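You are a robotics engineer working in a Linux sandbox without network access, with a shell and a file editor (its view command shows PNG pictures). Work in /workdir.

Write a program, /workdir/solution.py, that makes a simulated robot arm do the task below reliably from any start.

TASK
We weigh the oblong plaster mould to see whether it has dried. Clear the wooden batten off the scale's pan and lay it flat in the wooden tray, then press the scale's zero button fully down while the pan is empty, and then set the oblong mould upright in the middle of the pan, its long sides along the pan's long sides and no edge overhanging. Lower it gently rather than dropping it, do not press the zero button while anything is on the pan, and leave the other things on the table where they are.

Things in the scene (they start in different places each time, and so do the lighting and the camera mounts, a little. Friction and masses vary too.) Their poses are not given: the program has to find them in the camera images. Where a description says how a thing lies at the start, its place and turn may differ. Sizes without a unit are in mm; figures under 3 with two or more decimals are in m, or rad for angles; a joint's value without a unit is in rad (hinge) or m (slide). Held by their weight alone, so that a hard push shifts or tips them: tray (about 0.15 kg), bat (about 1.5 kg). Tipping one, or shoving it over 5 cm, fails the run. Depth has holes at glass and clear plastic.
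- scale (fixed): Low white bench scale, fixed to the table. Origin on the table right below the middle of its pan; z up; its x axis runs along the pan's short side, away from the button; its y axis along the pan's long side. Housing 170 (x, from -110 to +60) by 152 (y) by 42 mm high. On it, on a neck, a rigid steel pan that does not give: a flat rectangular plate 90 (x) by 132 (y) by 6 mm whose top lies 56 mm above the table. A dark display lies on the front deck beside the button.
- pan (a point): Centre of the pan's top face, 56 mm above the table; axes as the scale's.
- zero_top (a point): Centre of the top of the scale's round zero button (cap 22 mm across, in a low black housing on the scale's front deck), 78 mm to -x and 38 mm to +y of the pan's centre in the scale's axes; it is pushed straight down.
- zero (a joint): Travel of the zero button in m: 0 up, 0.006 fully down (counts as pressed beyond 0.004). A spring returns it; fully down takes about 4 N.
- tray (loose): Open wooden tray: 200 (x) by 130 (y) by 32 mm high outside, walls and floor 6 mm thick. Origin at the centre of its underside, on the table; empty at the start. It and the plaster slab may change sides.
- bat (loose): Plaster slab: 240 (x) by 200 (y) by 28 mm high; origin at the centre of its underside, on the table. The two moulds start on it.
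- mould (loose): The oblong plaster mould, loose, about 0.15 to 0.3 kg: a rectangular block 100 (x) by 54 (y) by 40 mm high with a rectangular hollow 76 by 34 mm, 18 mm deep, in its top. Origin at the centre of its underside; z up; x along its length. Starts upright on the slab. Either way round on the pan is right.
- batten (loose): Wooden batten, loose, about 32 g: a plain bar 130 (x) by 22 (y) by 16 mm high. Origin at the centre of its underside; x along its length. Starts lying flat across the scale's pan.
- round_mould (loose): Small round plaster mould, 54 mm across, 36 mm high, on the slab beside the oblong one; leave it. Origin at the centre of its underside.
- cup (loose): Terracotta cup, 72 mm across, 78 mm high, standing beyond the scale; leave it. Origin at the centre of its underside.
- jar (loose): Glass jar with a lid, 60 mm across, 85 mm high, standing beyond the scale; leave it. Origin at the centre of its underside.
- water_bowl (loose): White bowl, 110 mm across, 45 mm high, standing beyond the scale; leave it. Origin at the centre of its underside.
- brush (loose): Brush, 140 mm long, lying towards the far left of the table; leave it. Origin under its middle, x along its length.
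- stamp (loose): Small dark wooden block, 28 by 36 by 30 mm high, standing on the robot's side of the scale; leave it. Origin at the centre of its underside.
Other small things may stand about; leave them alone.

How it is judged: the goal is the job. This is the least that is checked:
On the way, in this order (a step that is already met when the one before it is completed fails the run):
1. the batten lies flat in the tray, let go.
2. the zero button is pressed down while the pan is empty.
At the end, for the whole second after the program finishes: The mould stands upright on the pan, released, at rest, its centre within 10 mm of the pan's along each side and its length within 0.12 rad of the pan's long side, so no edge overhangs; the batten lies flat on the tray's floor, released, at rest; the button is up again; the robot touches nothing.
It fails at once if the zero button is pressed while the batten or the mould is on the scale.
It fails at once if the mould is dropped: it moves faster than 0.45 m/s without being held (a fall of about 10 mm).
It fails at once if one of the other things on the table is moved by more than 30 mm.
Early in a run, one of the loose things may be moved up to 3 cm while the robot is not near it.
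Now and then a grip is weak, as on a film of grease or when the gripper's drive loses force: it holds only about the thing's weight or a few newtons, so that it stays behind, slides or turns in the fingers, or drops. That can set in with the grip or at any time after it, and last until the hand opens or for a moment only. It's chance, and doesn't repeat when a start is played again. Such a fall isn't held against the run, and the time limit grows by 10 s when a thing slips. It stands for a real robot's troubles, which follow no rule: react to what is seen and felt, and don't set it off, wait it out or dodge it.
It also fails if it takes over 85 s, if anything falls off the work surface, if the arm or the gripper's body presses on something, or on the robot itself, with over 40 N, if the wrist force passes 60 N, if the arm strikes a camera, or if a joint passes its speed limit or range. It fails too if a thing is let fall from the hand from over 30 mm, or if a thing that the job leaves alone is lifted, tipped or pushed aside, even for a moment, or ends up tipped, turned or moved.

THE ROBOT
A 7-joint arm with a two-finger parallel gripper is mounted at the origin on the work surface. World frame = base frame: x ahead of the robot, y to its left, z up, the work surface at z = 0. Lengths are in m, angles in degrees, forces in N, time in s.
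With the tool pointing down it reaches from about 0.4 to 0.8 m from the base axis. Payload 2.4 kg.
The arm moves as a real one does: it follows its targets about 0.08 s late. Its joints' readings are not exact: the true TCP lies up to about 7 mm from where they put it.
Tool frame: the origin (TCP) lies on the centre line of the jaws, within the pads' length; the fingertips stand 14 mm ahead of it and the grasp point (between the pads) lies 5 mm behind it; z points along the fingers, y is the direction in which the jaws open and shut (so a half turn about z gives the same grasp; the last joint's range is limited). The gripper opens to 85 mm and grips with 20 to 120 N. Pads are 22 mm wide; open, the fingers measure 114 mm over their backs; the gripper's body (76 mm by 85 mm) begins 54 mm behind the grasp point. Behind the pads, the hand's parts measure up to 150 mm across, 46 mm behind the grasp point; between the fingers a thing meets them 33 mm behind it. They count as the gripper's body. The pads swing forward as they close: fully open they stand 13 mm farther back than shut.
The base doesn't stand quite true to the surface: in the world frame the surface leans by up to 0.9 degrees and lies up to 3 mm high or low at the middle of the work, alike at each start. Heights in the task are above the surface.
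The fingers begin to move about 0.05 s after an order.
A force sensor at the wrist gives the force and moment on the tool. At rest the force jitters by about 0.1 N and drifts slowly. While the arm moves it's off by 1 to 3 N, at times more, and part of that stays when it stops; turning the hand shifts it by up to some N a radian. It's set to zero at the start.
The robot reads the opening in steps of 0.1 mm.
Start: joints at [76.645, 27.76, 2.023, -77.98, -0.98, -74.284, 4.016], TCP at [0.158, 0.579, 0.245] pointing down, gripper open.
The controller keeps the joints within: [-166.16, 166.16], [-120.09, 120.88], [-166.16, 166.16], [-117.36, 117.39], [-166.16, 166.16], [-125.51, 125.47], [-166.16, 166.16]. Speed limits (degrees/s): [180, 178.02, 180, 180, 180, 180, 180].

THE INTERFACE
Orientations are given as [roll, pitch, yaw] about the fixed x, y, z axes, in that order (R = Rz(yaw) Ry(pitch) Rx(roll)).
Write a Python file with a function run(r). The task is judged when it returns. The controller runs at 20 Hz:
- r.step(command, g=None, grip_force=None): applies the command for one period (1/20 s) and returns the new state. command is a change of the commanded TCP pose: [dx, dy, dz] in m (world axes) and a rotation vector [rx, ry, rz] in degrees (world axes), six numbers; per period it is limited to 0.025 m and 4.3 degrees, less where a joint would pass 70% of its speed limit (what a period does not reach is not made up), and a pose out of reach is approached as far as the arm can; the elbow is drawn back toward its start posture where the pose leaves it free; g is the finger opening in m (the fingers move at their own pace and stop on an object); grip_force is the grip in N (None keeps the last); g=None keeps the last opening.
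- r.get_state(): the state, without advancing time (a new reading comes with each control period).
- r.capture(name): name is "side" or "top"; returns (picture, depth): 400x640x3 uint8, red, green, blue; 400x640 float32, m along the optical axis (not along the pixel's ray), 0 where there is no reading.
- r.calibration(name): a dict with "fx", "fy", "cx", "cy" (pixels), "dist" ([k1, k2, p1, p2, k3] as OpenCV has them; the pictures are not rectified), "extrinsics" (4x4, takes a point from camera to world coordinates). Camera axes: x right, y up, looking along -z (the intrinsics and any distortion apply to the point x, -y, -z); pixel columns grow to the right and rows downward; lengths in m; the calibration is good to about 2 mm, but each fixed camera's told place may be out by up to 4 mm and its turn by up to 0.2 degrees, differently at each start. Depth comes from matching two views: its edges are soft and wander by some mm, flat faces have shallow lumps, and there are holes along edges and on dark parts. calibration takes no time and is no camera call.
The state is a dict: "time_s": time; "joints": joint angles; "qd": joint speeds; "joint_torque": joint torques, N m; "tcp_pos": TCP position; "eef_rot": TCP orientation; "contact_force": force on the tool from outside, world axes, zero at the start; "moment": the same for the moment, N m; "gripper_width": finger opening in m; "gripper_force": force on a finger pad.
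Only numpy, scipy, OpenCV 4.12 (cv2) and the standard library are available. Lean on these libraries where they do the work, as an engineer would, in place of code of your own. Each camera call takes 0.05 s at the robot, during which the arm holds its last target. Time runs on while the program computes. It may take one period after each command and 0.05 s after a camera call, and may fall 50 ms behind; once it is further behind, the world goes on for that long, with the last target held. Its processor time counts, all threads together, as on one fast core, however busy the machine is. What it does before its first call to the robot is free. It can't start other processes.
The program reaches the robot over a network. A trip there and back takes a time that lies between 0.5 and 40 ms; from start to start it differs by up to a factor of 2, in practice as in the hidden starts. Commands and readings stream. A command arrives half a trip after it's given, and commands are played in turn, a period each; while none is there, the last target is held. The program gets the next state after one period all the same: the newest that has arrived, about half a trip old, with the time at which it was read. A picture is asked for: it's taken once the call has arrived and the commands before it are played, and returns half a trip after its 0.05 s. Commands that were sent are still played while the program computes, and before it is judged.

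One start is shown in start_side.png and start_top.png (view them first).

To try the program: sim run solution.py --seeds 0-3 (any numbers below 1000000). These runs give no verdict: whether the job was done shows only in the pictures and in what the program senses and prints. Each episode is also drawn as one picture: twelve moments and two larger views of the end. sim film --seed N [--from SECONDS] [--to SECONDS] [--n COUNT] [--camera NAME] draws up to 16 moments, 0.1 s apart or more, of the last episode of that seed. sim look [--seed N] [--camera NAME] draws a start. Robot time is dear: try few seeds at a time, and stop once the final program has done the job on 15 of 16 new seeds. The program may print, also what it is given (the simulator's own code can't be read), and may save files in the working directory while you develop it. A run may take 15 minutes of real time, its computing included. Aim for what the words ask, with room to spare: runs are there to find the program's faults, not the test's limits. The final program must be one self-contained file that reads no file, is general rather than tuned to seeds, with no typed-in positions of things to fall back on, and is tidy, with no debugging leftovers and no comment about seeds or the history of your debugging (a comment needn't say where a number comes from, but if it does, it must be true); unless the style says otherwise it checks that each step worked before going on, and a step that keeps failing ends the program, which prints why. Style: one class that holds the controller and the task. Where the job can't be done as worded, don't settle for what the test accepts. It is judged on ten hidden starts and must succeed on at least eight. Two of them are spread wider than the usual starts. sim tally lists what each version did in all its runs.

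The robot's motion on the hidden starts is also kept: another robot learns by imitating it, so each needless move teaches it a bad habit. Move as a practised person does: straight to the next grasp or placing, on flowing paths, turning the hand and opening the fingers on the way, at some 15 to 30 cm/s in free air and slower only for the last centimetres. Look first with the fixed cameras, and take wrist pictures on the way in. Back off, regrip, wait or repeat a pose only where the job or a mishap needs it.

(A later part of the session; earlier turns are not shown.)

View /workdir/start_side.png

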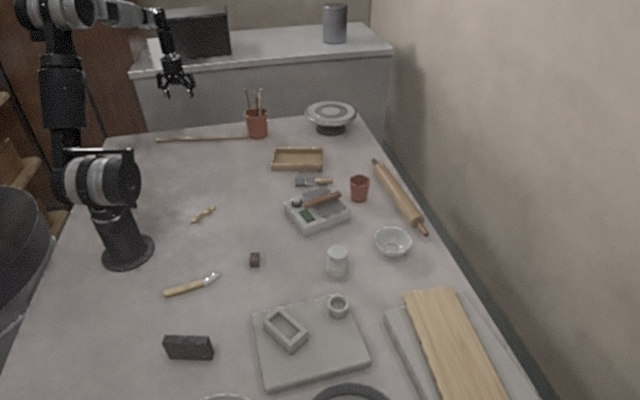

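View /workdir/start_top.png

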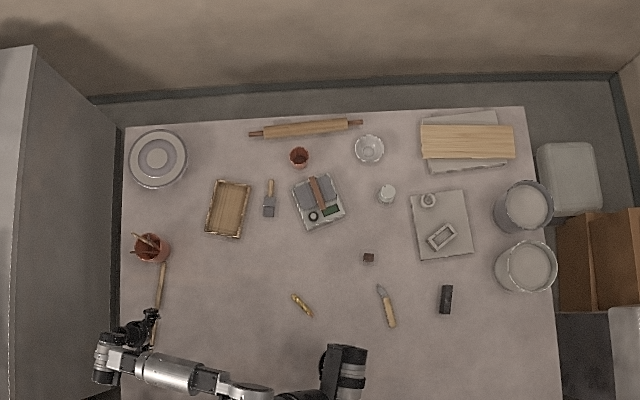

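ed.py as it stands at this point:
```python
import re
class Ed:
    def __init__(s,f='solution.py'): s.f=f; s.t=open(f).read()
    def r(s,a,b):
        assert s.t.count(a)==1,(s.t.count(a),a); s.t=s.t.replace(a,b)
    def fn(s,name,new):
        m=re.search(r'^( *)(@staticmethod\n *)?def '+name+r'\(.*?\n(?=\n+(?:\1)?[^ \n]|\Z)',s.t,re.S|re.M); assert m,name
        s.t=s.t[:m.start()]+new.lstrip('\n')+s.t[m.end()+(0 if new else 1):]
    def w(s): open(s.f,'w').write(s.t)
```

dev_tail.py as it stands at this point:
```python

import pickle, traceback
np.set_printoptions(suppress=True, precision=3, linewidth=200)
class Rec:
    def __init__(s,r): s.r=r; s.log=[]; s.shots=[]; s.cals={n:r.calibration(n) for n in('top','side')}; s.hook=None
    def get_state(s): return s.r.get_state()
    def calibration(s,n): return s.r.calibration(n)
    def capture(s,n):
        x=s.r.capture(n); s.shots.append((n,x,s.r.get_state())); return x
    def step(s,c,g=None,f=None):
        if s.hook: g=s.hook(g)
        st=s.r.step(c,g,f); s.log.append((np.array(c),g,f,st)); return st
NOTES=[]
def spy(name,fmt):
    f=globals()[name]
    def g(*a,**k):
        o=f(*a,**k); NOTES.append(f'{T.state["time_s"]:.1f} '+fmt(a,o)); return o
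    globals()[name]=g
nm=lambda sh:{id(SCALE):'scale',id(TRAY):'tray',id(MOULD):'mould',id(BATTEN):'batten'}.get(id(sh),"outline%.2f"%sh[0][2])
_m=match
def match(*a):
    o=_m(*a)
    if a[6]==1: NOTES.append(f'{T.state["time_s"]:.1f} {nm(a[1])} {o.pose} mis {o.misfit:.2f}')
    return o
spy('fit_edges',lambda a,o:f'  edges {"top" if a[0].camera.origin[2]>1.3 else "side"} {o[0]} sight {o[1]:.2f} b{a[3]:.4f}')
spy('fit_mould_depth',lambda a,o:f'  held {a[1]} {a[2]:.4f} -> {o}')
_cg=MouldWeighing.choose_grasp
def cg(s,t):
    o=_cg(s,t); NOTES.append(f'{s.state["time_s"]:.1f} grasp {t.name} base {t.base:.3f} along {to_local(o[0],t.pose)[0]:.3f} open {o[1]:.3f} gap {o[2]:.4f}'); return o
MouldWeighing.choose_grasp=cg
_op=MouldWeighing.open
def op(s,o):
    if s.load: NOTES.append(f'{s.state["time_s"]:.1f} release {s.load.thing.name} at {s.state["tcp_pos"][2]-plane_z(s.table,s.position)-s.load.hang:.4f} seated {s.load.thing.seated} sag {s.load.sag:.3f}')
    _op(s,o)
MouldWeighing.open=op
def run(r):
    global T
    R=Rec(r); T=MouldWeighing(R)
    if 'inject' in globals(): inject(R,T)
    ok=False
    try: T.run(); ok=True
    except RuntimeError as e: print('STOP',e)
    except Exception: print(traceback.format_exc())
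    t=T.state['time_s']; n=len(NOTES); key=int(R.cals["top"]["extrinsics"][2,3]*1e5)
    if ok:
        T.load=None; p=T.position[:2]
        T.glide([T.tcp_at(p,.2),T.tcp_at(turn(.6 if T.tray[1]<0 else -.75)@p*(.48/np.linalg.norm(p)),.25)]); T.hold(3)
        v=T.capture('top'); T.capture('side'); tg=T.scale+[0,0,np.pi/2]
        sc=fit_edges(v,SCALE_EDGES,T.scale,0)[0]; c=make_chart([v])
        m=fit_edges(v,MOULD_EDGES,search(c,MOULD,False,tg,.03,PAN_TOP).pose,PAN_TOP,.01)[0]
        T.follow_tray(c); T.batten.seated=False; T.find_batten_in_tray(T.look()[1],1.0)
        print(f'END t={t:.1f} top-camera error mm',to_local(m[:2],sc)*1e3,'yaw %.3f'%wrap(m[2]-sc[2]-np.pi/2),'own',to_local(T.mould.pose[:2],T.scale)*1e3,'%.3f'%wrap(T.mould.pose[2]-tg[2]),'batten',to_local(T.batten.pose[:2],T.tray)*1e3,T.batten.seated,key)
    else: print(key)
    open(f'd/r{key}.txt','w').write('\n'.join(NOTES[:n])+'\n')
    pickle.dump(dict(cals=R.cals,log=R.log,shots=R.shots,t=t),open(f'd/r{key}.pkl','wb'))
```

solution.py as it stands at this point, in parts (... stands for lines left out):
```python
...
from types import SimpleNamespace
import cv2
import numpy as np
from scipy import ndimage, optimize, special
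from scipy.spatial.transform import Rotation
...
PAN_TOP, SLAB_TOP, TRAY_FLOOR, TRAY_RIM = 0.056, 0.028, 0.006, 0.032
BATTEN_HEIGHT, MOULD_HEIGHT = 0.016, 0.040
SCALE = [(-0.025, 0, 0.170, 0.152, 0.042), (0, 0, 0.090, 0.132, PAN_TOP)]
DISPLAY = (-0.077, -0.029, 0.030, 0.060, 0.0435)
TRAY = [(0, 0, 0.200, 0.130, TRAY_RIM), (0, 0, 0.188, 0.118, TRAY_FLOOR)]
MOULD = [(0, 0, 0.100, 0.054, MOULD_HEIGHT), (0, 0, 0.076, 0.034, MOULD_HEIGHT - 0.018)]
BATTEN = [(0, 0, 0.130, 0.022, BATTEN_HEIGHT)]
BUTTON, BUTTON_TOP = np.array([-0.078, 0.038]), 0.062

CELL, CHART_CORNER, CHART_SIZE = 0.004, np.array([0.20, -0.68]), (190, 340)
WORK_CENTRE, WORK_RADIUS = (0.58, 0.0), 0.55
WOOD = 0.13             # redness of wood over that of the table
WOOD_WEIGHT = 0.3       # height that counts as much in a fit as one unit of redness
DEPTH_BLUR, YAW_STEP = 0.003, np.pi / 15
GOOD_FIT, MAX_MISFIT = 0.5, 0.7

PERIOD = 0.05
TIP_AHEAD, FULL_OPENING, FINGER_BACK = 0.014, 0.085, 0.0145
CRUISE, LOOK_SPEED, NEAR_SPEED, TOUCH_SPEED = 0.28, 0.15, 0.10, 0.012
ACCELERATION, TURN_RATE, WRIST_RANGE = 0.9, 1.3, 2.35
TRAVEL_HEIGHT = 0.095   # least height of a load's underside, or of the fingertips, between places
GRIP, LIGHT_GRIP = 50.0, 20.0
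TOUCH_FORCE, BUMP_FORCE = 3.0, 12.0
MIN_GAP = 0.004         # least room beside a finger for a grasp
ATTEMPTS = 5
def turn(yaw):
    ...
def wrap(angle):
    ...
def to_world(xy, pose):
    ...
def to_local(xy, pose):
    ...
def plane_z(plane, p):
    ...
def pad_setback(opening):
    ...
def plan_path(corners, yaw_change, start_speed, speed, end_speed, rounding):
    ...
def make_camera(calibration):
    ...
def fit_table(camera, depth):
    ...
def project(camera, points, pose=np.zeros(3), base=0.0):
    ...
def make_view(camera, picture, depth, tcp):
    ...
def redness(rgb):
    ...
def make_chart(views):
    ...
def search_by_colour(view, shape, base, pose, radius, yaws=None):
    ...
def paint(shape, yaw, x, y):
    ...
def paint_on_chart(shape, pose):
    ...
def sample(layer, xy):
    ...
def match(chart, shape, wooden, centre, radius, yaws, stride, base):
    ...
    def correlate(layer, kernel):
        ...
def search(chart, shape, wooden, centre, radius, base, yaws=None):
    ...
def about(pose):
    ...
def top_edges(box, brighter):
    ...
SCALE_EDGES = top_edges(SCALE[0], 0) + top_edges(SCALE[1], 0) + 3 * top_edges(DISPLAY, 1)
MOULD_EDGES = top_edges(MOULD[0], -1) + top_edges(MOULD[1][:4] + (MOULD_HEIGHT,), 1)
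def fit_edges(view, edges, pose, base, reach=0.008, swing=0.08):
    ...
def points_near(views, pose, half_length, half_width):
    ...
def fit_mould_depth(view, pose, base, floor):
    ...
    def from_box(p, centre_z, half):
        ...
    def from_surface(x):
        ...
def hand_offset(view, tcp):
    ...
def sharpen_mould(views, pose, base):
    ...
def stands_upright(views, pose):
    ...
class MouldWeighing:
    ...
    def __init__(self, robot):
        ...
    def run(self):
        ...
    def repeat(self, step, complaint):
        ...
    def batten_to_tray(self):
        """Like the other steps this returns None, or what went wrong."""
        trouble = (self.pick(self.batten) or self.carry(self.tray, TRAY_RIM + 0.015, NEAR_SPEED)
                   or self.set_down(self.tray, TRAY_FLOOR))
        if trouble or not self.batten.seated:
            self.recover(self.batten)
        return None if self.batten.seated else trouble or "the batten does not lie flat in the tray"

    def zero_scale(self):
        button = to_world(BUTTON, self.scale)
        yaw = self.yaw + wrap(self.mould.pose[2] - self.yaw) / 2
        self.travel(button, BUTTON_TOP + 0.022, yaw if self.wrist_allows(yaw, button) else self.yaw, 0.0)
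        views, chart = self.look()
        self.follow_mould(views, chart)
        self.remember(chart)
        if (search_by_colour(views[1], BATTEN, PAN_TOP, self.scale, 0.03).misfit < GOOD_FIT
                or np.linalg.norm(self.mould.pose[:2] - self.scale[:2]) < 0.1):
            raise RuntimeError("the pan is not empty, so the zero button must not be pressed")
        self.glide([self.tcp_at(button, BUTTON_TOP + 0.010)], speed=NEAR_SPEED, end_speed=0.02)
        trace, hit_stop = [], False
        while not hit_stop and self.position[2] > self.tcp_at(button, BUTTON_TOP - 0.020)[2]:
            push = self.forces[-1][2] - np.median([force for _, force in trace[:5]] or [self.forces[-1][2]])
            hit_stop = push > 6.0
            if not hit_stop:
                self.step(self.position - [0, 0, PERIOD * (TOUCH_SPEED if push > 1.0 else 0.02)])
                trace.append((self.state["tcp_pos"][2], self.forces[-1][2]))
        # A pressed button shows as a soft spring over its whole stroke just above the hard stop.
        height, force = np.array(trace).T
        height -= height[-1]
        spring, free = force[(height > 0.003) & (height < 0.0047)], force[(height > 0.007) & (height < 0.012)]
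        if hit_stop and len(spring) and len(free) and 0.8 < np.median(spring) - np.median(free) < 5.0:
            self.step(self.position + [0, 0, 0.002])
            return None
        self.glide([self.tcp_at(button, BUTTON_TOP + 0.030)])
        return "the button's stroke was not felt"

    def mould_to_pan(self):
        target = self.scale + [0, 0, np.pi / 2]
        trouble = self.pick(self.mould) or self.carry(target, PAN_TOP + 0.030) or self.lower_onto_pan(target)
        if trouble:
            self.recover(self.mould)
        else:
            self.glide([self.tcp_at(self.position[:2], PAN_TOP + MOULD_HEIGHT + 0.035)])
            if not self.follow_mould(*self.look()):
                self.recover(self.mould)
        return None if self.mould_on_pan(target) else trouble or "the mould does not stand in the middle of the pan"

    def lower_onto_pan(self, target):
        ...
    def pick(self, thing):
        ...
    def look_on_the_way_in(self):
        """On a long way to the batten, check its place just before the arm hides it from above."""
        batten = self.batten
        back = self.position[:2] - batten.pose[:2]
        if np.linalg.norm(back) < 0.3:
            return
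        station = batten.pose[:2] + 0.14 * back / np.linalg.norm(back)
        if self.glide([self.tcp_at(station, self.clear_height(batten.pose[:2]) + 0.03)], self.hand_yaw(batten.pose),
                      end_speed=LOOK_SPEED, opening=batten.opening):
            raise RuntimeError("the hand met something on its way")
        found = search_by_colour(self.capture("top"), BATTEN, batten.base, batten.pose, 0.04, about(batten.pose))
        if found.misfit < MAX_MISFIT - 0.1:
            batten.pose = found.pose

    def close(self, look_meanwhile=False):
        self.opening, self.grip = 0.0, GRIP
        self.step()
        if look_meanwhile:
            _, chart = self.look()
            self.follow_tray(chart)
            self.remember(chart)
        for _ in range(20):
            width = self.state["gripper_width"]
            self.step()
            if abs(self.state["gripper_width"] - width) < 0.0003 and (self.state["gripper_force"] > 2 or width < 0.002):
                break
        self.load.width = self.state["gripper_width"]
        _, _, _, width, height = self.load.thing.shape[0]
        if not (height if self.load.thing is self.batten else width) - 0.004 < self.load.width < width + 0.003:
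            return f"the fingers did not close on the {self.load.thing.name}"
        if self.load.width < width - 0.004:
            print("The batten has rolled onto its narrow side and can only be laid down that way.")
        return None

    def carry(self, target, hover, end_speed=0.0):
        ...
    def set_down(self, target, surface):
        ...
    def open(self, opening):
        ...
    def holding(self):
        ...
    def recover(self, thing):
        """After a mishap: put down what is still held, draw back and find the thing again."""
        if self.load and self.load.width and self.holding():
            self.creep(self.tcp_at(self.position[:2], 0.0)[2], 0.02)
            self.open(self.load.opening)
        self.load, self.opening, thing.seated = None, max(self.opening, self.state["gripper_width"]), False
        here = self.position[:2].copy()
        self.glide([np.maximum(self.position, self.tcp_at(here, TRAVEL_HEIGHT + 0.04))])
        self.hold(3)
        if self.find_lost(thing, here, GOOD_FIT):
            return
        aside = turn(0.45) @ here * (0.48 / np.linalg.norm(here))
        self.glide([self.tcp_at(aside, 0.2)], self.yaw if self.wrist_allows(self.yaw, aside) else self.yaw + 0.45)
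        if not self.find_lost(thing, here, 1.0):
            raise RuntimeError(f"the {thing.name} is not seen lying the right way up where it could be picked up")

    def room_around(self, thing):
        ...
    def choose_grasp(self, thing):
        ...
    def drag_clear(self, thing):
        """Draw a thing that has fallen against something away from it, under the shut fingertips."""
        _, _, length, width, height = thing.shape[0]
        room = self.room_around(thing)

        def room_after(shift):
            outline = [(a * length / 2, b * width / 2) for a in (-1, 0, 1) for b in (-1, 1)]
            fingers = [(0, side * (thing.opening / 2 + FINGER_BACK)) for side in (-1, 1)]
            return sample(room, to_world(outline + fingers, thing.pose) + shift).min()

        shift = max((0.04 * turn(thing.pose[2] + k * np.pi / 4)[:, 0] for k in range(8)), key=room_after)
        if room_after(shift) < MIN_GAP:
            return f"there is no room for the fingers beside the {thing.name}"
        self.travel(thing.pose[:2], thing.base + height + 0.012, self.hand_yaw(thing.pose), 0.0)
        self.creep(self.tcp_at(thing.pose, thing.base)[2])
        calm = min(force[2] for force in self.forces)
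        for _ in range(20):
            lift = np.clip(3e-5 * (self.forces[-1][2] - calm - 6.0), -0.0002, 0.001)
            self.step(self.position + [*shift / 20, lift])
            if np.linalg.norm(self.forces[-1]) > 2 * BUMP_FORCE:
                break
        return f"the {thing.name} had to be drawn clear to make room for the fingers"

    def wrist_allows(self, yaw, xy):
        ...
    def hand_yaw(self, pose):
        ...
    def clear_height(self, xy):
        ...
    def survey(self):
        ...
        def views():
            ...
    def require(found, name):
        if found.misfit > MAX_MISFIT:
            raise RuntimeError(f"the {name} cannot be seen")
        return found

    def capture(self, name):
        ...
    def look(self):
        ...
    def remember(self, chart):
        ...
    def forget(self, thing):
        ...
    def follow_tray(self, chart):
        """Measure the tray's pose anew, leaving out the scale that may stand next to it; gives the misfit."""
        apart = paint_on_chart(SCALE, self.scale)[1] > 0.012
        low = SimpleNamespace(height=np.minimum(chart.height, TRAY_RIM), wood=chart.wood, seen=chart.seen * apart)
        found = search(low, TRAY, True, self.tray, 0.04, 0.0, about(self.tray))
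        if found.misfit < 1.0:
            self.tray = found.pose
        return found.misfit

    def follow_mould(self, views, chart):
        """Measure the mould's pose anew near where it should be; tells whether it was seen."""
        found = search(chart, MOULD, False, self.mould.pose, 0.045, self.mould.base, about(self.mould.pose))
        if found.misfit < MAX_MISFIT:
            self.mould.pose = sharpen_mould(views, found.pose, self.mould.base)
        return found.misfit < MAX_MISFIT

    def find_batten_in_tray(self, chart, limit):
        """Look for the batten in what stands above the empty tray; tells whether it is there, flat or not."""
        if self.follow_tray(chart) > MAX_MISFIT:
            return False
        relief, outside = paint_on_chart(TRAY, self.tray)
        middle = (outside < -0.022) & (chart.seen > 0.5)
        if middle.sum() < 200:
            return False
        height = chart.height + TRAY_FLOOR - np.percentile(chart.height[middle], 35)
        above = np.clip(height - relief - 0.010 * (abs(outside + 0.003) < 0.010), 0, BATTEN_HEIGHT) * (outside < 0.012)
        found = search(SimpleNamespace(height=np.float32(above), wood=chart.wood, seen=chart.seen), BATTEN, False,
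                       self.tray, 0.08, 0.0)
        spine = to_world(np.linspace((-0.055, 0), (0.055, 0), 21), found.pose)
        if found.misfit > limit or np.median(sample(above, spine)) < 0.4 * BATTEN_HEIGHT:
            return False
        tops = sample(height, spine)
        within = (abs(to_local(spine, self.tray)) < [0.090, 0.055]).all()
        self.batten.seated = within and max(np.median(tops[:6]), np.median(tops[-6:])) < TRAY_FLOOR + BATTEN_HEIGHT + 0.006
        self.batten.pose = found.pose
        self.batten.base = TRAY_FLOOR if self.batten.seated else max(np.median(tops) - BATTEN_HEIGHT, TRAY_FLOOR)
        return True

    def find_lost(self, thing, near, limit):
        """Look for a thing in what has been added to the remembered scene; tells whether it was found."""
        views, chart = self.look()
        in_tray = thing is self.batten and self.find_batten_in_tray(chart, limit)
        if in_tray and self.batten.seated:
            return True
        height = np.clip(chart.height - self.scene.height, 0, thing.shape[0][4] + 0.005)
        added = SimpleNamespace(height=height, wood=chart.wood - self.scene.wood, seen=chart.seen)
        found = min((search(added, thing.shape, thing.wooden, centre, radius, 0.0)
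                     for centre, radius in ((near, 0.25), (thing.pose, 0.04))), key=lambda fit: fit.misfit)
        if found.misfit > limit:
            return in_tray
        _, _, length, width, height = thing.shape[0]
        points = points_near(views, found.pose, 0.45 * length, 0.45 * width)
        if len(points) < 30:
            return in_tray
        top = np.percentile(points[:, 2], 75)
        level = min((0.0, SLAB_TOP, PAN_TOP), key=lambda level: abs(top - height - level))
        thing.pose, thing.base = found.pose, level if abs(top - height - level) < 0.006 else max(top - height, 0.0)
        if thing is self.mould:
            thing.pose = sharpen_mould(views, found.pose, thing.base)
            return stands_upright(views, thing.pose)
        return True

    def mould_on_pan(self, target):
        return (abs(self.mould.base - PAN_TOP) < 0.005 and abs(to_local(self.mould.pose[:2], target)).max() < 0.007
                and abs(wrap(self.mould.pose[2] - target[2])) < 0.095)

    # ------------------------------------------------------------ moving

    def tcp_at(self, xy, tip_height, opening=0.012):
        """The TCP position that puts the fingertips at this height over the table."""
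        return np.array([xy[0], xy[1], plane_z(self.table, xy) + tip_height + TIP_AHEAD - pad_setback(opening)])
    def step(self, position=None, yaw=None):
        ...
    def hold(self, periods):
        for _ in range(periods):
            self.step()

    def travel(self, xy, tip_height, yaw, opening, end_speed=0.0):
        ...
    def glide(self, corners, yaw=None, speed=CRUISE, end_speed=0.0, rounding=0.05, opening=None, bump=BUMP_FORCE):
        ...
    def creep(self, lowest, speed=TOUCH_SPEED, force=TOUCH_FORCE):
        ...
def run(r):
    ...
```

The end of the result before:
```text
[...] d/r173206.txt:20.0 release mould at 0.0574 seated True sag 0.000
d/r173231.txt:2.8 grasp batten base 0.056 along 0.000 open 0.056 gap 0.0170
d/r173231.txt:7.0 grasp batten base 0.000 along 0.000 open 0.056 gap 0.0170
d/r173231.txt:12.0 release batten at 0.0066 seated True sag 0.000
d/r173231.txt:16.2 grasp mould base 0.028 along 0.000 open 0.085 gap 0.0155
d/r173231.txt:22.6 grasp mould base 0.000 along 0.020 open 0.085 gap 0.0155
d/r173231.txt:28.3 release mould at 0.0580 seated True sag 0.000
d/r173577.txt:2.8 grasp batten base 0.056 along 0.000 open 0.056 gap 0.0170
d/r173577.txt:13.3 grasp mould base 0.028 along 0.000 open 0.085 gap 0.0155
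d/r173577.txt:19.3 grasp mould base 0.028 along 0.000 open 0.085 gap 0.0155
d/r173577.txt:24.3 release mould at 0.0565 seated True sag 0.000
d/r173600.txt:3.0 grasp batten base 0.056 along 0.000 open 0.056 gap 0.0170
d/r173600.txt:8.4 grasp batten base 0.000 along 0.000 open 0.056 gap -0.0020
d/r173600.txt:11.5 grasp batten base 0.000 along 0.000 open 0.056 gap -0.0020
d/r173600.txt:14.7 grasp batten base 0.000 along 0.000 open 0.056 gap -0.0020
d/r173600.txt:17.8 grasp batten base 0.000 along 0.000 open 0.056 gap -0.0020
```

```bash
cd /workdir; cat d/r171133.txt; tail -n 8 d/r171897.txt; python3 -c "
import cv2,numpy as np
cv2.imwrite('pics/a.png',np.vstack([cv2.imread(f'pics/film_48_{s}.png')[675:] for s in (30,32,20)]))"; sim film --seed 30 --from 13.8 --to 21 --n 16 --camera side
```

View /workdir/pics/a.png

```text
0.0 scale [0.524 0.144 0.262] mis 0.14
0.0   edges top [0.521 0.143 0.265] sight 1.00 b0.0000
0.0   edges side [0.523 0.142 0.291] sight 0.95 b0.0000
0.0 tray [0.584 0.4   2.985] mis 0.39
0.0 outline0.13 [0.516 0.14  0.419] mis 0.13
0.0 mould [ 0.404 -0.32   1.937] mis 0.09
0.0   edges top [ 0.402 -0.32   1.937] sight 1.00 b0.0280
2.3 outline0.13 [0.516 0.14  0.471] mis 0.15
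2.3 grasp batten base 0.056 along 0.000 open 0.056 gap 0.0170
4.1 tray [0.6   0.408 3.037] mis 0.41
6.0 tray [0.604 0.412 3.037] mis 0.65
6.0 batten [ 0.58   0.372 -0.105] mis 0.46
7.4 mould [ 0.404 -0.32   1.937] mis 0.08
7.4   edges top [ 0.403 -0.32   1.928] sight 1.00 b0.0280
7.4 outline0.14 [0.488 0.172 0.681] mis 0.84
8.9 grasp mould base 0.028 along 0.000 open 0.085 gap 0.0155
14.6   held [ 0.523  0.143 -1.29 ] 0.0873 -> (array([ 0.531,  0.133, -1.29 ]), np.float64(0.06772890662515843), np.float64(0.29948694982257595))
15.6 mould [0.536 0.144 1.99 ] mis 0.71
15.6 mould [ 0.444 -0.268  1.728] mis 2.78
17.0 mould [0.536 0.14  1.937] mis 0.27
17.0 mould [ 0.444 -0.268  1.728] mis 2.79
17.0   edges top [0.534 0.136 1.914] sight 1.00 b0.0560
17.0 grasp mould base 0.056 along 0.000 open 0.085 gap 0.0155
19.9   held [ 0.523  0.143 -1.29 ] 0.0879 -> (array([ 0.523,  0.143, -1.29 ]), np.float64(0.08670603680225705), np.float64(0.03618678022200981))
20.4 release mould at 0.0662 seated False sag 0.000
21.4 mould [0.524 0.148 1.799] mis 1.17
21.9 mould [0.556 0.284 1.152] mis 0.80
21.9 mould [0.524 0.148 1.78 ] mis 1.09
23.4 mould [0.524 0.148 1.885] mis 0.95
23.4 mould [0.524 0.148 1.885] mis 0.95
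23.4   edges top [0.522 0.142 1.815] sight 1.00 b0.0560
8.8 batten [ 0.492 -0.288  0.052] mis 0.80
10.4 mould [0.452 0.42  2.539] mis 1.08
10.4 outline0.13 [0.54  0.18  1.571] mis 2.05
12.0 grasp mould base 0.028 along -0.010 open 0.085 gap 0.0155
16.1 mould [0.492 0.42  1.257] mis 0.85
16.1 mould [0.492 0.42  1.257] mis 0.85
17.5 mould [0.48  0.284 1.623] mis 1.27
17.5 mould [0.44  0.372 1.152] mis 2.56
picture: /workdir/pics/part_1_30.png
```

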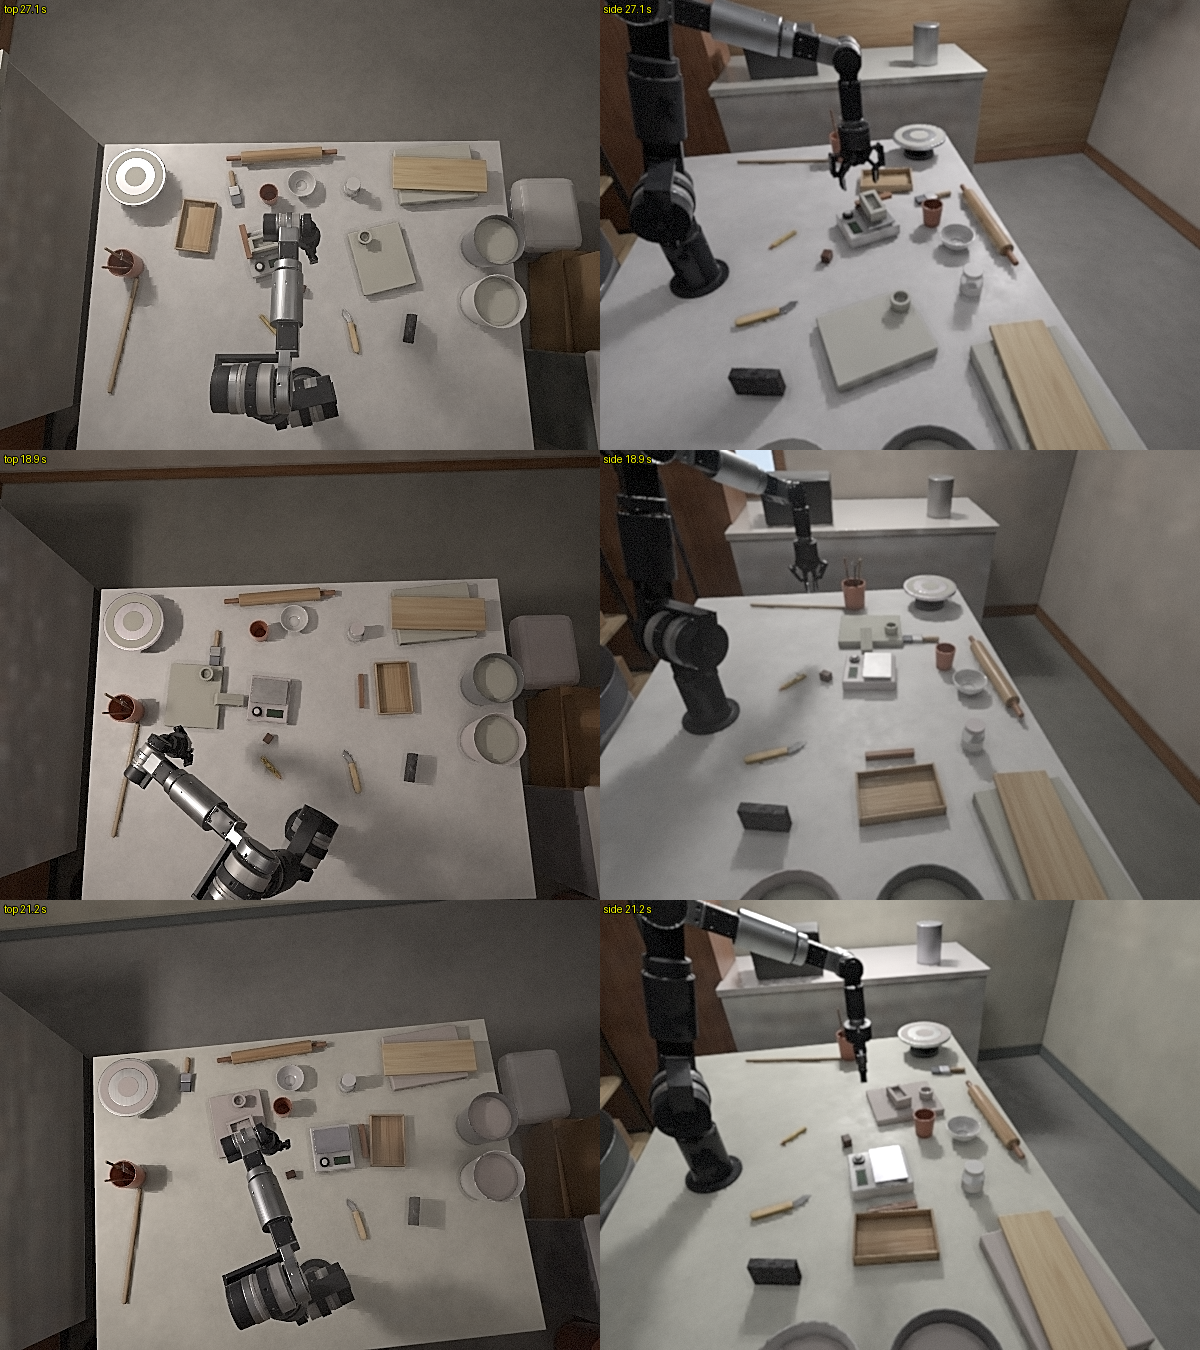

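```bash
cd /workdir; for f in d/old/r*.txt d/r*.txt; do echo $f; grep -E "^[0-9.]+ (tray|mould|outline0.13)" $f | awk '$1<14' | sed 's/\[ */[/' | awk '{k=$2; a[k]=a[k] sprintf(" %s:%s,%s(%s)",$1,substr($3,2),$4,$NF)} END{for(k in a) print "   ",k,a[k]}' | cut -c1-170; done | head -90; grep -h " batten \[" d/old/r*.txt | awk '{print $NF}' | tr '\n' ' '
```

```text
d/old/r171467.txt
    mould  0.0:0.444,-0.408(0.12) 11.6:0.444,-0.408(0.11)
    outline0.13  0.0:0.592,-0.072(0.19) 3.0:0.592,-0.072(0.23) 11.6:0.56,-0.056(1.92)
    tray  0.0:0.472,0.452(0.37) 4.8:0.46,0.444(0.38) 11.6:0.46,0.44(0.42)
d/old/r171943.txt
    mould  0.0:0.46,0.412(0.19)
    outline0.13  0.0:0.7,0.056(0.23) 3.0:0.7,0.056(0.26)
    tray  0.0:0.432,-0.428(0.32) 4.7:0.448,-0.456(0.38) 7.6:0.448,-0.452(0.40) 9.1:0.448,-0.456(0.38)
d/old/r172162.txt
    mould  0.0:0.492,0.368(0.33) 10.7:0.492,0.364(0.28)
    outline0.13  0.0:0.584,0.056(0.25) 2.7:0.584,0.056(0.25) 10.7:0.548,0.064(1.85)
    tray  0.0:0.544,-0.336(0.23) 4.4:0.544,-0.352(0.20) 10.7:0.544,-0.352(0.25)
d/old/r172407.txt
    mould  0.0:0.42,-0.364(0.11) 10.8:0.42,-0.364(0.15)
    outline0.13  0.0:0.504,-0.02(0.16) 2.8:0.504,-0.02(0.16) 10.8:0.456,-0.(1.65)
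    tray  0.0:0.608,0.304(0.30) 4.5:0.596,0.316(0.31) 10.8:0.596,0.316(0.31)
d/old/r172726.txt
    mould  0.0:0.432,0.412(0.18) 9.7:0.432,0.416(0.22)
    outline0.13  0.0:0.496,-0.116(0.14) 3.0:0.496,-0.116(0.20) 9.7:0.536,-0.14(2.09)
    tray  0.0:0.404,-0.336(0.32) 4.8:0.42,-0.332(0.32) 9.7:0.42,-0.336(0.37)
d/old/r172820.txt
    mould  0.0:0.436,0.364(0.21) 11.6:0.436,0.364(0.23)
    outline0.13  0.0:0.676,0.048(0.19) 2.9:0.676,0.048(0.18)
    tray  0.0:0.42,-0.42(0.24) 4.6:0.44,-0.424(0.23) 11.6:0.44,-0.416(0.24)
d/old/r173206.txt
    mould  0.0:0.484,-0.412(0.08) 8.8:0.484,-0.412(0.10)
    outline0.13  0.0:0.568,0.056(0.22) 2.7:0.568,0.056(0.27) 8.8:0.548,0.092(1.57)
    tray  0.0:0.564,0.264(0.35) 4.4:0.556,0.248(0.54) 8.8:0.556,0.248(0.72)
d/old/r173231.txt
    mould  0.0:0.412,0.316(0.17) 11.1:0.412,0.316(0.24)
    outline0.13  0.0:0.608,0.028(0.19) 2.8:0.612,0.028(0.27) 11.1:0.58,0.044(1.89)
    tray  0.0:0.516,-0.416(0.25) 4.6:0.536,-0.404(0.24) 11.1:0.536,-0.404(0.25)
d/old/r173252.txt
    mould  0.0:0.576,-0.248(0.17) 9.5:0.576,-0.252(0.14)
    outline0.13  0.0:0.6,0.104(0.16) 2.6:0.6,0.104(0.11)
    tray  0.0:0.536,0.376(0.18) 4.3:0.556,0.364(0.19) 9.5:0.56,0.364(0.28)
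d/old/r173412.txt
    mould  0.0:0.452,0.308(0.14) 10.2:0.452,0.304(0.14)
    outline0.13  0.0:0.668,-0.036(0.18) 3.1:0.668,-0.036(0.26) 10.2:0.628,-0.012(1.83)
    tray  0.0:0.448,-0.288(0.42) 4.8:0.452,-0.26(0.44) 10.2:0.452,-0.26(0.36)
d/old/r173430.txt
    mould  0.0:0.468,-0.368(0.10) 11.2:0.468,-0.368(0.07)
    outline0.13  0.0:0.66,-0.108(0.20) 3.3:0.66,-0.108(0.27) 11.2:0.688,-0.08(2.12)
    tray  0.0:0.532,0.392(0.38) 5.1:0.548,0.384(0.38) 11.2:0.552,0.384(0.39)
d/old/r173570.txt
    mould  0.0:0.436,0.396(0.23) 9.8:0.436,0.396(0.36)
    outline0.13  0.0:0.6,-0.02(0.19) 3.0:0.6,-0.02(0.19) 9.8:0.556,0.024(1.63)
    tray  0.0:0.476,-0.244(0.22) 4.7:0.496,-0.228(0.22) 9.8:0.496,-0.228(0.27)
d/old/r173600.txt
    mould  0.0:0.596,0.216(0.16) 9.5:0.596,0.212(0.18)
    outline0.13  0.0:0.508,-0.12(0.13) 3.0:0.508,-0.12(0.13) 9.5:0.464,-0.116(1.81)
    tray  0.0:0.488,-0.308(0.42) 4.8:0.488,-0.332(0.42) 9.5:0.488,-0.332(0.45)
d/old/r173622.txt
    mould  0.0:0.5,-0.356(0.13) 11.3:0.5,-0.356(0.16)
    outline0.13  0.0:0.64,-0.084(0.20) 3.2:0.64,-0.084(0.18)
    tray  0.0:0.412,0.376(0.43) 4.9:0.432,0.368(0.43) 11.3:0.432,0.368(0.44)
d/old/r173636.txt
    mould  0.0:0.432,-0.256(0.14) 9.8:0.432,-0.256(0.12)
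    outline0.13  0.0:0.708,0.132(0.20) 2.8:0.708,0.132(0.18) 9.8:0.664,0.14(1.80)
    tray  0.0:0.432,0.348(0.26) 4.5:0.428,0.324(0.35) 9.8:0.428,0.324(0.38)
d/old/r173737.txt
    mould  0.0:0.452,-0.276(0.11) 9.8:0.452,-0.276(0.08)
    outline0.13  0.0:0.648,0.072(0.34) 2.8:0.652,0.072(0.41) 9.8:0.684,0.096(1.86)
    tray  0.0:0.452,0.352(0.20) 4.5:0.468,0.36(0.27) 9.8:0.464,0.36(0.29)
d/old/r174041.txt
    mould  0.0:0.568,-0.22(0.13) 9.6:0.568,-0.22(0.16)
    outline0.13  0.0:0.536,0.032(0.20) 2.6:0.536,0.032(0.20) 9.6:0.496,0.008(2.17)
    tray  0.0:0.504,0.364(0.55) 4.3:0.512,0.344(0.43) 9.6:0.512,0.344(0.57)
d/old/r174149.txt
    mould  0.0:0.344,0.44(0.22) 10.3:0.344,0.44(0.17)
    outline0.13  0.0:0.576,-0.104(0.23) 3.2:0.58,-0.108(0.30) 10.3:0.572,-0.132(2.02)
    tray  0.0:0.5,-0.412(0.28) 5.0:0.492,-0.388(0.26) 10.3:0.492,-0.388(0.30)
d/r171133.txt
    mould  0.0:0.404,-0.32(0.09) 7.4:0.404,-0.32(0.08)
    outline0.13  0.0:0.516,0.14(0.13) 2.3:0.516,0.14(0.15)
    tray  0.0:0.584,0.4(0.39) 4.1:0.6,0.408(0.41) 6.0:0.604,0.412(0.65)
d/r171897.txt
    mould  0.0:0.452,0.416(0.47) 10.4:0.452,0.42(1.08)
    outline0.13  0.0:0.512,0.124(0.20) 2.3:0.512,0.124(0.25) 10.4:0.54,0.18(2.05)
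    tray  0.0:0.488,-0.34(0.50) 4.0:0.512,-0.332(0.48) 7.2:0.512,-0.348(0.72) 8.8:0.512,-0.332(0.47)
d/r173206.txt
    mould  0.0:0.484,-0.412(0.08) 8.4:0.484,-0.412(0.08)
    outline0.13  0.0:0.568,0.056(0.22) 2.7:0.568,0.056(0.27) 8.4:0.552,0.092(1.60)
    tray  0.0:0.564,0.264(0.35) 4.4:0.556,0.248(0.52) 7.1:0.556,0.248(0.54)
d/r173231.txt
    mould  0.0:0.412,0.316(0.21)
    outline0.13  0.0:0.608,0.028(0.19) 2.8:0.608,0.028(0.27)
    tray  0.0:0.516,-0.416(0.25) 4.6:0.536,-0.404(0.24) 7.0:0.536,-0.404(0.32) 8.9:0.536,-0.404(0.26)
d/r173577.txt
    mould  0.0:0.548,-0.276(0.13) 11.8:0.552,-0.276(0.15)
0.26 1.46 0.48 0.48 0.09 0.11 0.24 0.08 0.06 0.64 0.09 0.22 0.13 0.23 0.15 0.07 0.18 0.27 0.29 0.32 0.05
```

```bash
cd /workdir; python3 - <<'E'
from ed import Ed
e=Ed()
e.r("GOOD_FIT, MAX_MISFIT = 0.5, 0.7","# Limits on a fit's misfit: beyond doubt, good enough, and the worst that may still be the thing.\nSURE, FAIR, DOUBTFUL = 0.45, 0.7, 1.1")
e.r('''        if found.misfit > MAX_MISFIT:
            raise''','''        if found.misfit > DOUBTFUL:
            raise''')
e.r("found.misfit < MAX_MISFIT - 0.1","found.misfit < FAIR")
e.r('''        views, chart = self.look()
        self.follow_mould(views, chart)
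        self.remember(chart)
        if (search_by_colour(views[1], BATTEN, PAN_TOP, self.scale, 0.03).misfit < GOOD_FIT
                or np.linalg.norm(self.mould.pose[:2] - self.scale[:2]) < 0.1):
            raise RuntimeError("the pan is not empty, so the zero button must not be pressed")
        self.glide([self.tcp_at(button, BUTTON_TOP + 0.010)], speed=NEAR_SPEED, end_speed=0.02)
''','''        self.glide([self.tcp_at(button, BUTTON_TOP + 0.010)], speed=NEAR_SPEED, end_speed=0.02)
''')
e.r("else self.yaw, 0.0)","else self.yaw, 0.0, NEAR_SPEED)")
e.r('''        if trouble or not self.batten.seated:
            self.recover(self.batten)
        return None if self.batten.seated else trouble or "the batten does not lie flat in the tray"
''','''        if trouble or not self.batten.seated:
            self.recover(self.batten)
        if not self.batten.seated:
            return trouble or "the batten does not lie flat in the tray"
        # From over the tray the arm hides neither the slab nor the pan.
        views, chart = self.look()
        self.follow_mould(views, chart)
        self.remember(chart)
        if (search_by_colour(views[0], BATTEN, PAN_TOP, self.scale, 0.05).misfit < SURE
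                or np.linalg.norm(self.mould.pose[:2] - self.scale[:2]) < 0.1):
            raise RuntimeError("the pan is not empty, so the zero button must not be pressed")
        return None
''')
e.r('''            if not self.follow_mould(*self.look()):
''','''            self.mould.seated = self.follow_mould(*self.look())
            if not self.mould.seated:
''')
e.r("abs(self.mould.base - PAN_TOP) < 0.005 and","self.mould.seated and")
e.fn("follow_mould",'''
    def follow_mould(self, views, chart):
        """Measure the mould's pose anew near where it should be; tells whether it was seen."""
        mould = self.mould
        level = SimpleNamespace(height=np.maximum(chart.height, mould.base - 0.005), wood=chart.wood, seen=chart.seen)
        found = search(level, MOULD, False, mould.pose, 0.04, mould.base, about(mould.pose))
        if found.misfit < FAIR:
            mould.pose = sharpen_mould(views, found.pose, mould.base)
        return found.misfit < FAIR
''')
e.r("if found.misfit < 1.0:","if found.misfit < DOUBTFUL:")
e.r("here, GOOD_FIT)","here, SURE)"); e.r("here, 1.0)","here, DOUBTFUL)")
e.fn("find_batten_in_tray",'''
    def search_tray(self, chart):
        """The best fit of the batten to what stands above the empty tray, its base, and whether it lies flat inside."""
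        relief, outside = paint_on_chart(TRAY, self.tray)
        middle = (outside < -0.022) & (chart.seen > 0.5)
        height = chart.height + (TRAY_FLOOR - np.percentile(chart.height[middle], 35) if middle.any() else 0)
        above = np.clip(height - relief - 0.010 * (abs(outside + 0.003) < 0.010), 0, BATTEN_HEIGHT) * (outside < 0.012)
        found = search(SimpleNamespace(height=np.float32(above), wood=chart.wood, seen=chart.seen), BATTEN, False,
                       self.tray, 0.08, 0.0)
        spine = to_world(np.linspace((-0.055, 0), (0.055, 0), 21), found.pose)
        tops = sample(height, spine)
        within = (abs(to_local(spine, self.tray)) < [0.090, 0.055]).all()
        flat = within and max(np.median(tops[:6]), np.median(tops[-6:])) < TRAY_FLOOR + BATTEN_HEIGHT + 0.006
        return found, TRAY_FLOOR if flat else max(np.median(tops) - BATTEN_HEIGHT, TRAY_FLOOR), flat
''')
e.r("low, TRAY, True, self.tray, 0.04, 0.0, about(self.tray))\n        if found.misfit < DOUBTFUL:\n            self.tray = found.pose\n        return found.misfit\n","low, TRAY, True, self.tray, 0.04, 0.0, about(self.tray))\n        if found.misfit < DOUBTFUL:\n            self.tray = found.pose\n")
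e.r("next to it; gives the misfit.","next to it.")
e.fn("find_lost",'''
    def find_lost(self, thing, near, limit):
        """Look for a thing in what has been added to the remembered scene; tells whether it was found."""
        views, chart = self.look()
        _, _, length, width, height = thing.shape[0]
        added = SimpleNamespace(height=np.clip(chart.height - self.scene.height, 0, height + 0.005),
                                wood=chart.wood - self.scene.wood, seen=chart.seen)
        found = min((search(added, thing.shape, thing.wooden, centre, radius, 0.0)
                     for centre, radius in ((near, 0.25), (thing.pose, 0.04))), key=lambda fit: fit.misfit)
        if thing is self.batten:
            self.follow_tray(chart)
            in_tray, base, flat = self.search_tray(chart)
            # On the tray's wood only the noisy depth shows the batten, so such a fit has to be the clearly better one.
            if in_tray.misfit + 0.2 < min(found.misfit, limit):
                thing.pose, thing.base, thing.seated = in_tray.pose, base, flat and in_tray.misfit < SURE
                return True
        points = points_near(views, found.pose, 0.45 * length, 0.45 * width)
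        if found.misfit > limit or len(points) < 30:
            return False
        base = max(np.percentile(points[:, 2], 75) - height, 0.0)
        level = min((0.0, SLAB_TOP, PAN_TOP), key=lambda level: abs(base - level))
        thing.pose, thing.base = found.pose, level if abs(base - level) < 0.006 else base
        if thing is self.mould:
            thing.pose = sharpen_mould(views, found.pose, thing.base)
            thing.seated = thing.base == PAN_TOP and found.misfit < SURE
            return stands_upright(views, thing.pose)
        return True
''')
# drag: also allow longer pulls, so that a thing can leave a narrow gap lengthwise
e.r('''        shift = max((0.04 * turn(thing.pose[2] + k * np.pi / 4)[:, 0] for k in range(8)), key=room_after)
        if room_after(shift) < MIN_GAP:
            return f"there is no room for the fingers beside the {thing.name}"
''','''        def way_is_free(shift):
            return sample(room, np.linspace(thing.pose[:2], thing.pose[:2] + shift, 20)).min() > 0.3 * width

        for distance in (0.04, 0.08, 0.13):
            shifts = [distance * turn(thing.pose[2] + k * np.pi / 8)[:, 0] for k in range(16)]
            shifts = [shift for shift in shifts if room_after(shift) > 2 * MIN_GAP and way_is_free(shift)]
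            if shifts:
                break
        else:
            raise RuntimeError(f"the {thing.name} lies where the fingers cannot get at it")
        shift, periods = max(shifts, key=room_after), int(distance / (0.05 * PERIOD))
''')
e.r("for _ in range(20):\n            lift","for _ in range(periods):\n            lift"); e.r("[*shift / 20, lift]","[*shift / periods, lift]")
e.r('''            return sample(room, to_world(outline + fingers, thing.pose) + shift).min()''','''            return sample(room, to_world(outline + fingers, thing.pose) + shift).min()''')
e.r('''            outline = [(a * length / 2, b * width / 2) for a in (-1, 0, 1) for b in (-1, 1)]
''','''            ends = [(-length / 2, 0), (length / 2, 0)]
''');e.r("outline + fingers","ends + fingers")
e.w()
s=open('dev_tail.py').read()
s=s.replace("T.follow_tray(c); T.batten.seated=False; T.find_batten_in_tray(T.look()[1],1.0)","c=T.look()[1]; T.follow_tray(c); fb,_,fl=T.search_tray(c); T.batten.pose=fb.pose").replace("T.batten.seated,key","fl,'%.2f'%fb.misfit,key")
s=s.replace("turn(.6 if T.tray[1]<0 else -.75)@p*(.48/np.linalg.norm(p)),.25)","(.25,.45),.25)").replace("T.glide([T.tcp_at(p,.2),","T.glide([T.tcp_at(p,.25),").replace(",.25)]); T.hold(3)",",.25)],T.yaw if T.wrist_allows(T.yaw,(.25,.45)) else 0); T.hold(3)")
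open('dev_tail.py','w').write(s)
E
grep -n "MAX_MISFIT\|GOOD_FIT" solution.py; mv d/r1* d/old; cat solution.py dev_tail.py > dev.py; cat dev.py inj.py > devi.py; sim run devi.py --seeds 20,30,32-35 | grep -vE "printed|drawn"; grep -E "grasp|release" d/r*.txt
```

```text
seed 20: ran (23.52 s, 1.23 s of it while the program computed)
  peaks (forces smoothed over 0.04 s; joint_speed as a share of its limit): {'wrist_N': 11.82, 'joint_speed': 0.23}
      inject drop batten 0.38 t=5.7
    8.4 s: the batten slipped out of the fingers
    STOP the batten is not seen lying the right way up where it could be picked up
    173600
seed 30: ran (23.89 s, 0.8 s of it while the program computed)
  peaks (forces smoothed over 0.04 s; joint_speed as a share of its limit): {'wrist_N': 19.97, 'joint_speed': 0.38}
      inject drop batten 0.10 t=4.8
    6.0 s: the batten slipped out of the fingers
      inject drop mould 0.93 t=19.6
    22.5 s: the mould slipped out of the fingers
    STOP the mould lies where the fingers cannot get at it
    171133
seed 32: ran (25.71 s, 0.96 s of it while the program computed)
  peaks (forces smoothed over 0.04 s; joint_speed as a share of its limit): {'wrist_N': 16.92, 'joint_speed': 0.34}
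      inject drop batten 0.79 t=5.9
    8.8 s: the batten slipped out of the fingers
      inject drop mould 0.26 t=21.2
    STOP the mould is not seen lying the right way up where it could be picked up
    171897
seed 33: ran (36.01 s, 0.96 s of it while the program computed)
  peaks (forces smoothed over 0.04 s; joint_speed as a share of its limit): {'wrist_N': 16.26, 'joint_speed': 0.53}
      inject drop batten 0.36 t=5.7
    7.0 s: the batten slipped out of the fingers
    18.9 s: the grip on the mould is weak; gripping again
      inject drop mould 0.41 t=21.8
    24.5 s: the mould slipped out of the fingers
    END t=31.2 top-camera error mm [2.01  1.736] yaw -0.003 own [0.795 1.245] 0.012 batten [ 0.832 -3.913] True 0.28 171032
seed 34: ran (25.59 s, 0.74 s of it while the program computed)
  peaks (forces smoothed over 0.04 s; joint_speed as a share of its limit): {'wrist_N': 23.58, 'joint_speed': 0.3}
    4.6 s: the grip on the batten is weak; gripping again
      inject drop batten 0.42 t=7.4
    8.6 s: the batten slipped out of the fingers
      inject drop mould 0.72 t=21.5
    STOP the mould is not seen lying the right way up where it could be picked up
    174038
seed 35: ran (27.77 s, 0.86 s of it while the program computed)
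  peaks (forces smoothed over 0.04 s; joint_speed as a share of its limit): {'wrist_N': 32.5, 'joint_speed': 0.52}
      inject drop batten 0.93 t=6.6
      inject drop mould 0.85 t=15.0
    17.9 s: the mould slipped out of the fingers
    END t=22.9 top-camera error mm [-1.821  1.334] yaw -0.016 own [0.184 0.606] -0.034 batten [-2.932 44.084] True 0.24 171113
6 run
d/r171032.txt:2.9 grasp batten base 0.056 along 0.000 open 0.056 gap 0.0170
d/r171032.txt:7.0 grasp batten base 0.000 along 0.000 open 0.056 gap 0.0170
d/r171032.txt:11.6 release batten at 0.0064 seated True sag 0.000
d/r171032.txt:15.5 grasp mould base 0.028 along 0.000 open 0.085 gap 0.0155
d/r171032.txt:20.0 release mould at 0.0301 seated False sag 0.000
d/r171032.txt:24.5 grasp mould base 0.000 along 0.000 open 0.085 gap 0.0155
d/r171032.txt:30.2 release mould at 0.0568 seated True sag 0.000
d/r171113.txt:3.0 grasp batten base 0.056 along 0.000 open 0.056 gap 0.0170
d/r171113.txt:11.3 grasp mould base 0.028 along 0.000 open 0.085 gap 0.0155
d/r171113.txt:17.9 grasp mould base 0.056 along -0.020 open 0.085 gap 0.0155
d/r171113.txt:21.9 release mould at 0.0565 seated True sag 0.000
d/r171133.txt:2.3 grasp batten base 0.056 along 0.000 open 0.056 gap 0.0170
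d/r171133.txt:6.0 grasp batten base 0.056 along 0.000 open 0.056 gap 0.0170
d/r171133.txt:10.6 release batten at 0.0059 seated True sag 0.000
d/r171133.txt:14.4 grasp mould base 0.028 along 0.000 open 0.085 gap 0.0155
d/r171133.txt:22.5 grasp mould base 0.050 along 0.000 open 0.085 gap -0.0020
d/r171897.txt:2.3 grasp batten base 0.056 along 0.000 open 0.056 gap 0.0170
d/r171897.txt:8.8 grasp batten base 0.000 along 0.013 open 0.056 gap 0.0168
d/r171897.txt:13.7 release batten at 0.0067 seated True sag 0.000
d/r171897.txt:18.2 grasp mould base 0.028 along 0.000 open 0.085 gap 0.0155
d/r171897.txt:21.6 release mould at 0.1010 seated False sag 0.000
d/r173600.txt:3.1 grasp batten base 0.056 along 0.000 open 0.056 gap 0.0170
d/r173600.txt:8.4 grasp batten base 0.000 along 0.000 open 0.056 gap -0.0020
d/r173600.txt:17.2 grasp batten base 0.006 along 0.026 open 0.056 gap 0.0149
d/r174038.txt:2.4 grasp batten base 0.056 along 0.000 open 0.056 gap 0.0170
d/r174038.txt:5.6 release batten at 0.0588 seated False sag 0.000
d/r174038.txt:8.6 grasp batten base 0.000 along 0.000 open 0.056 gap 0.0170
d/r174038.txt:13.6 release batten at 0.0060 seated True sag 0.000
d/r174038.txt:17.8 grasp mould base 0.028 along 0.000 open 0.085 gap 0.0155
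```

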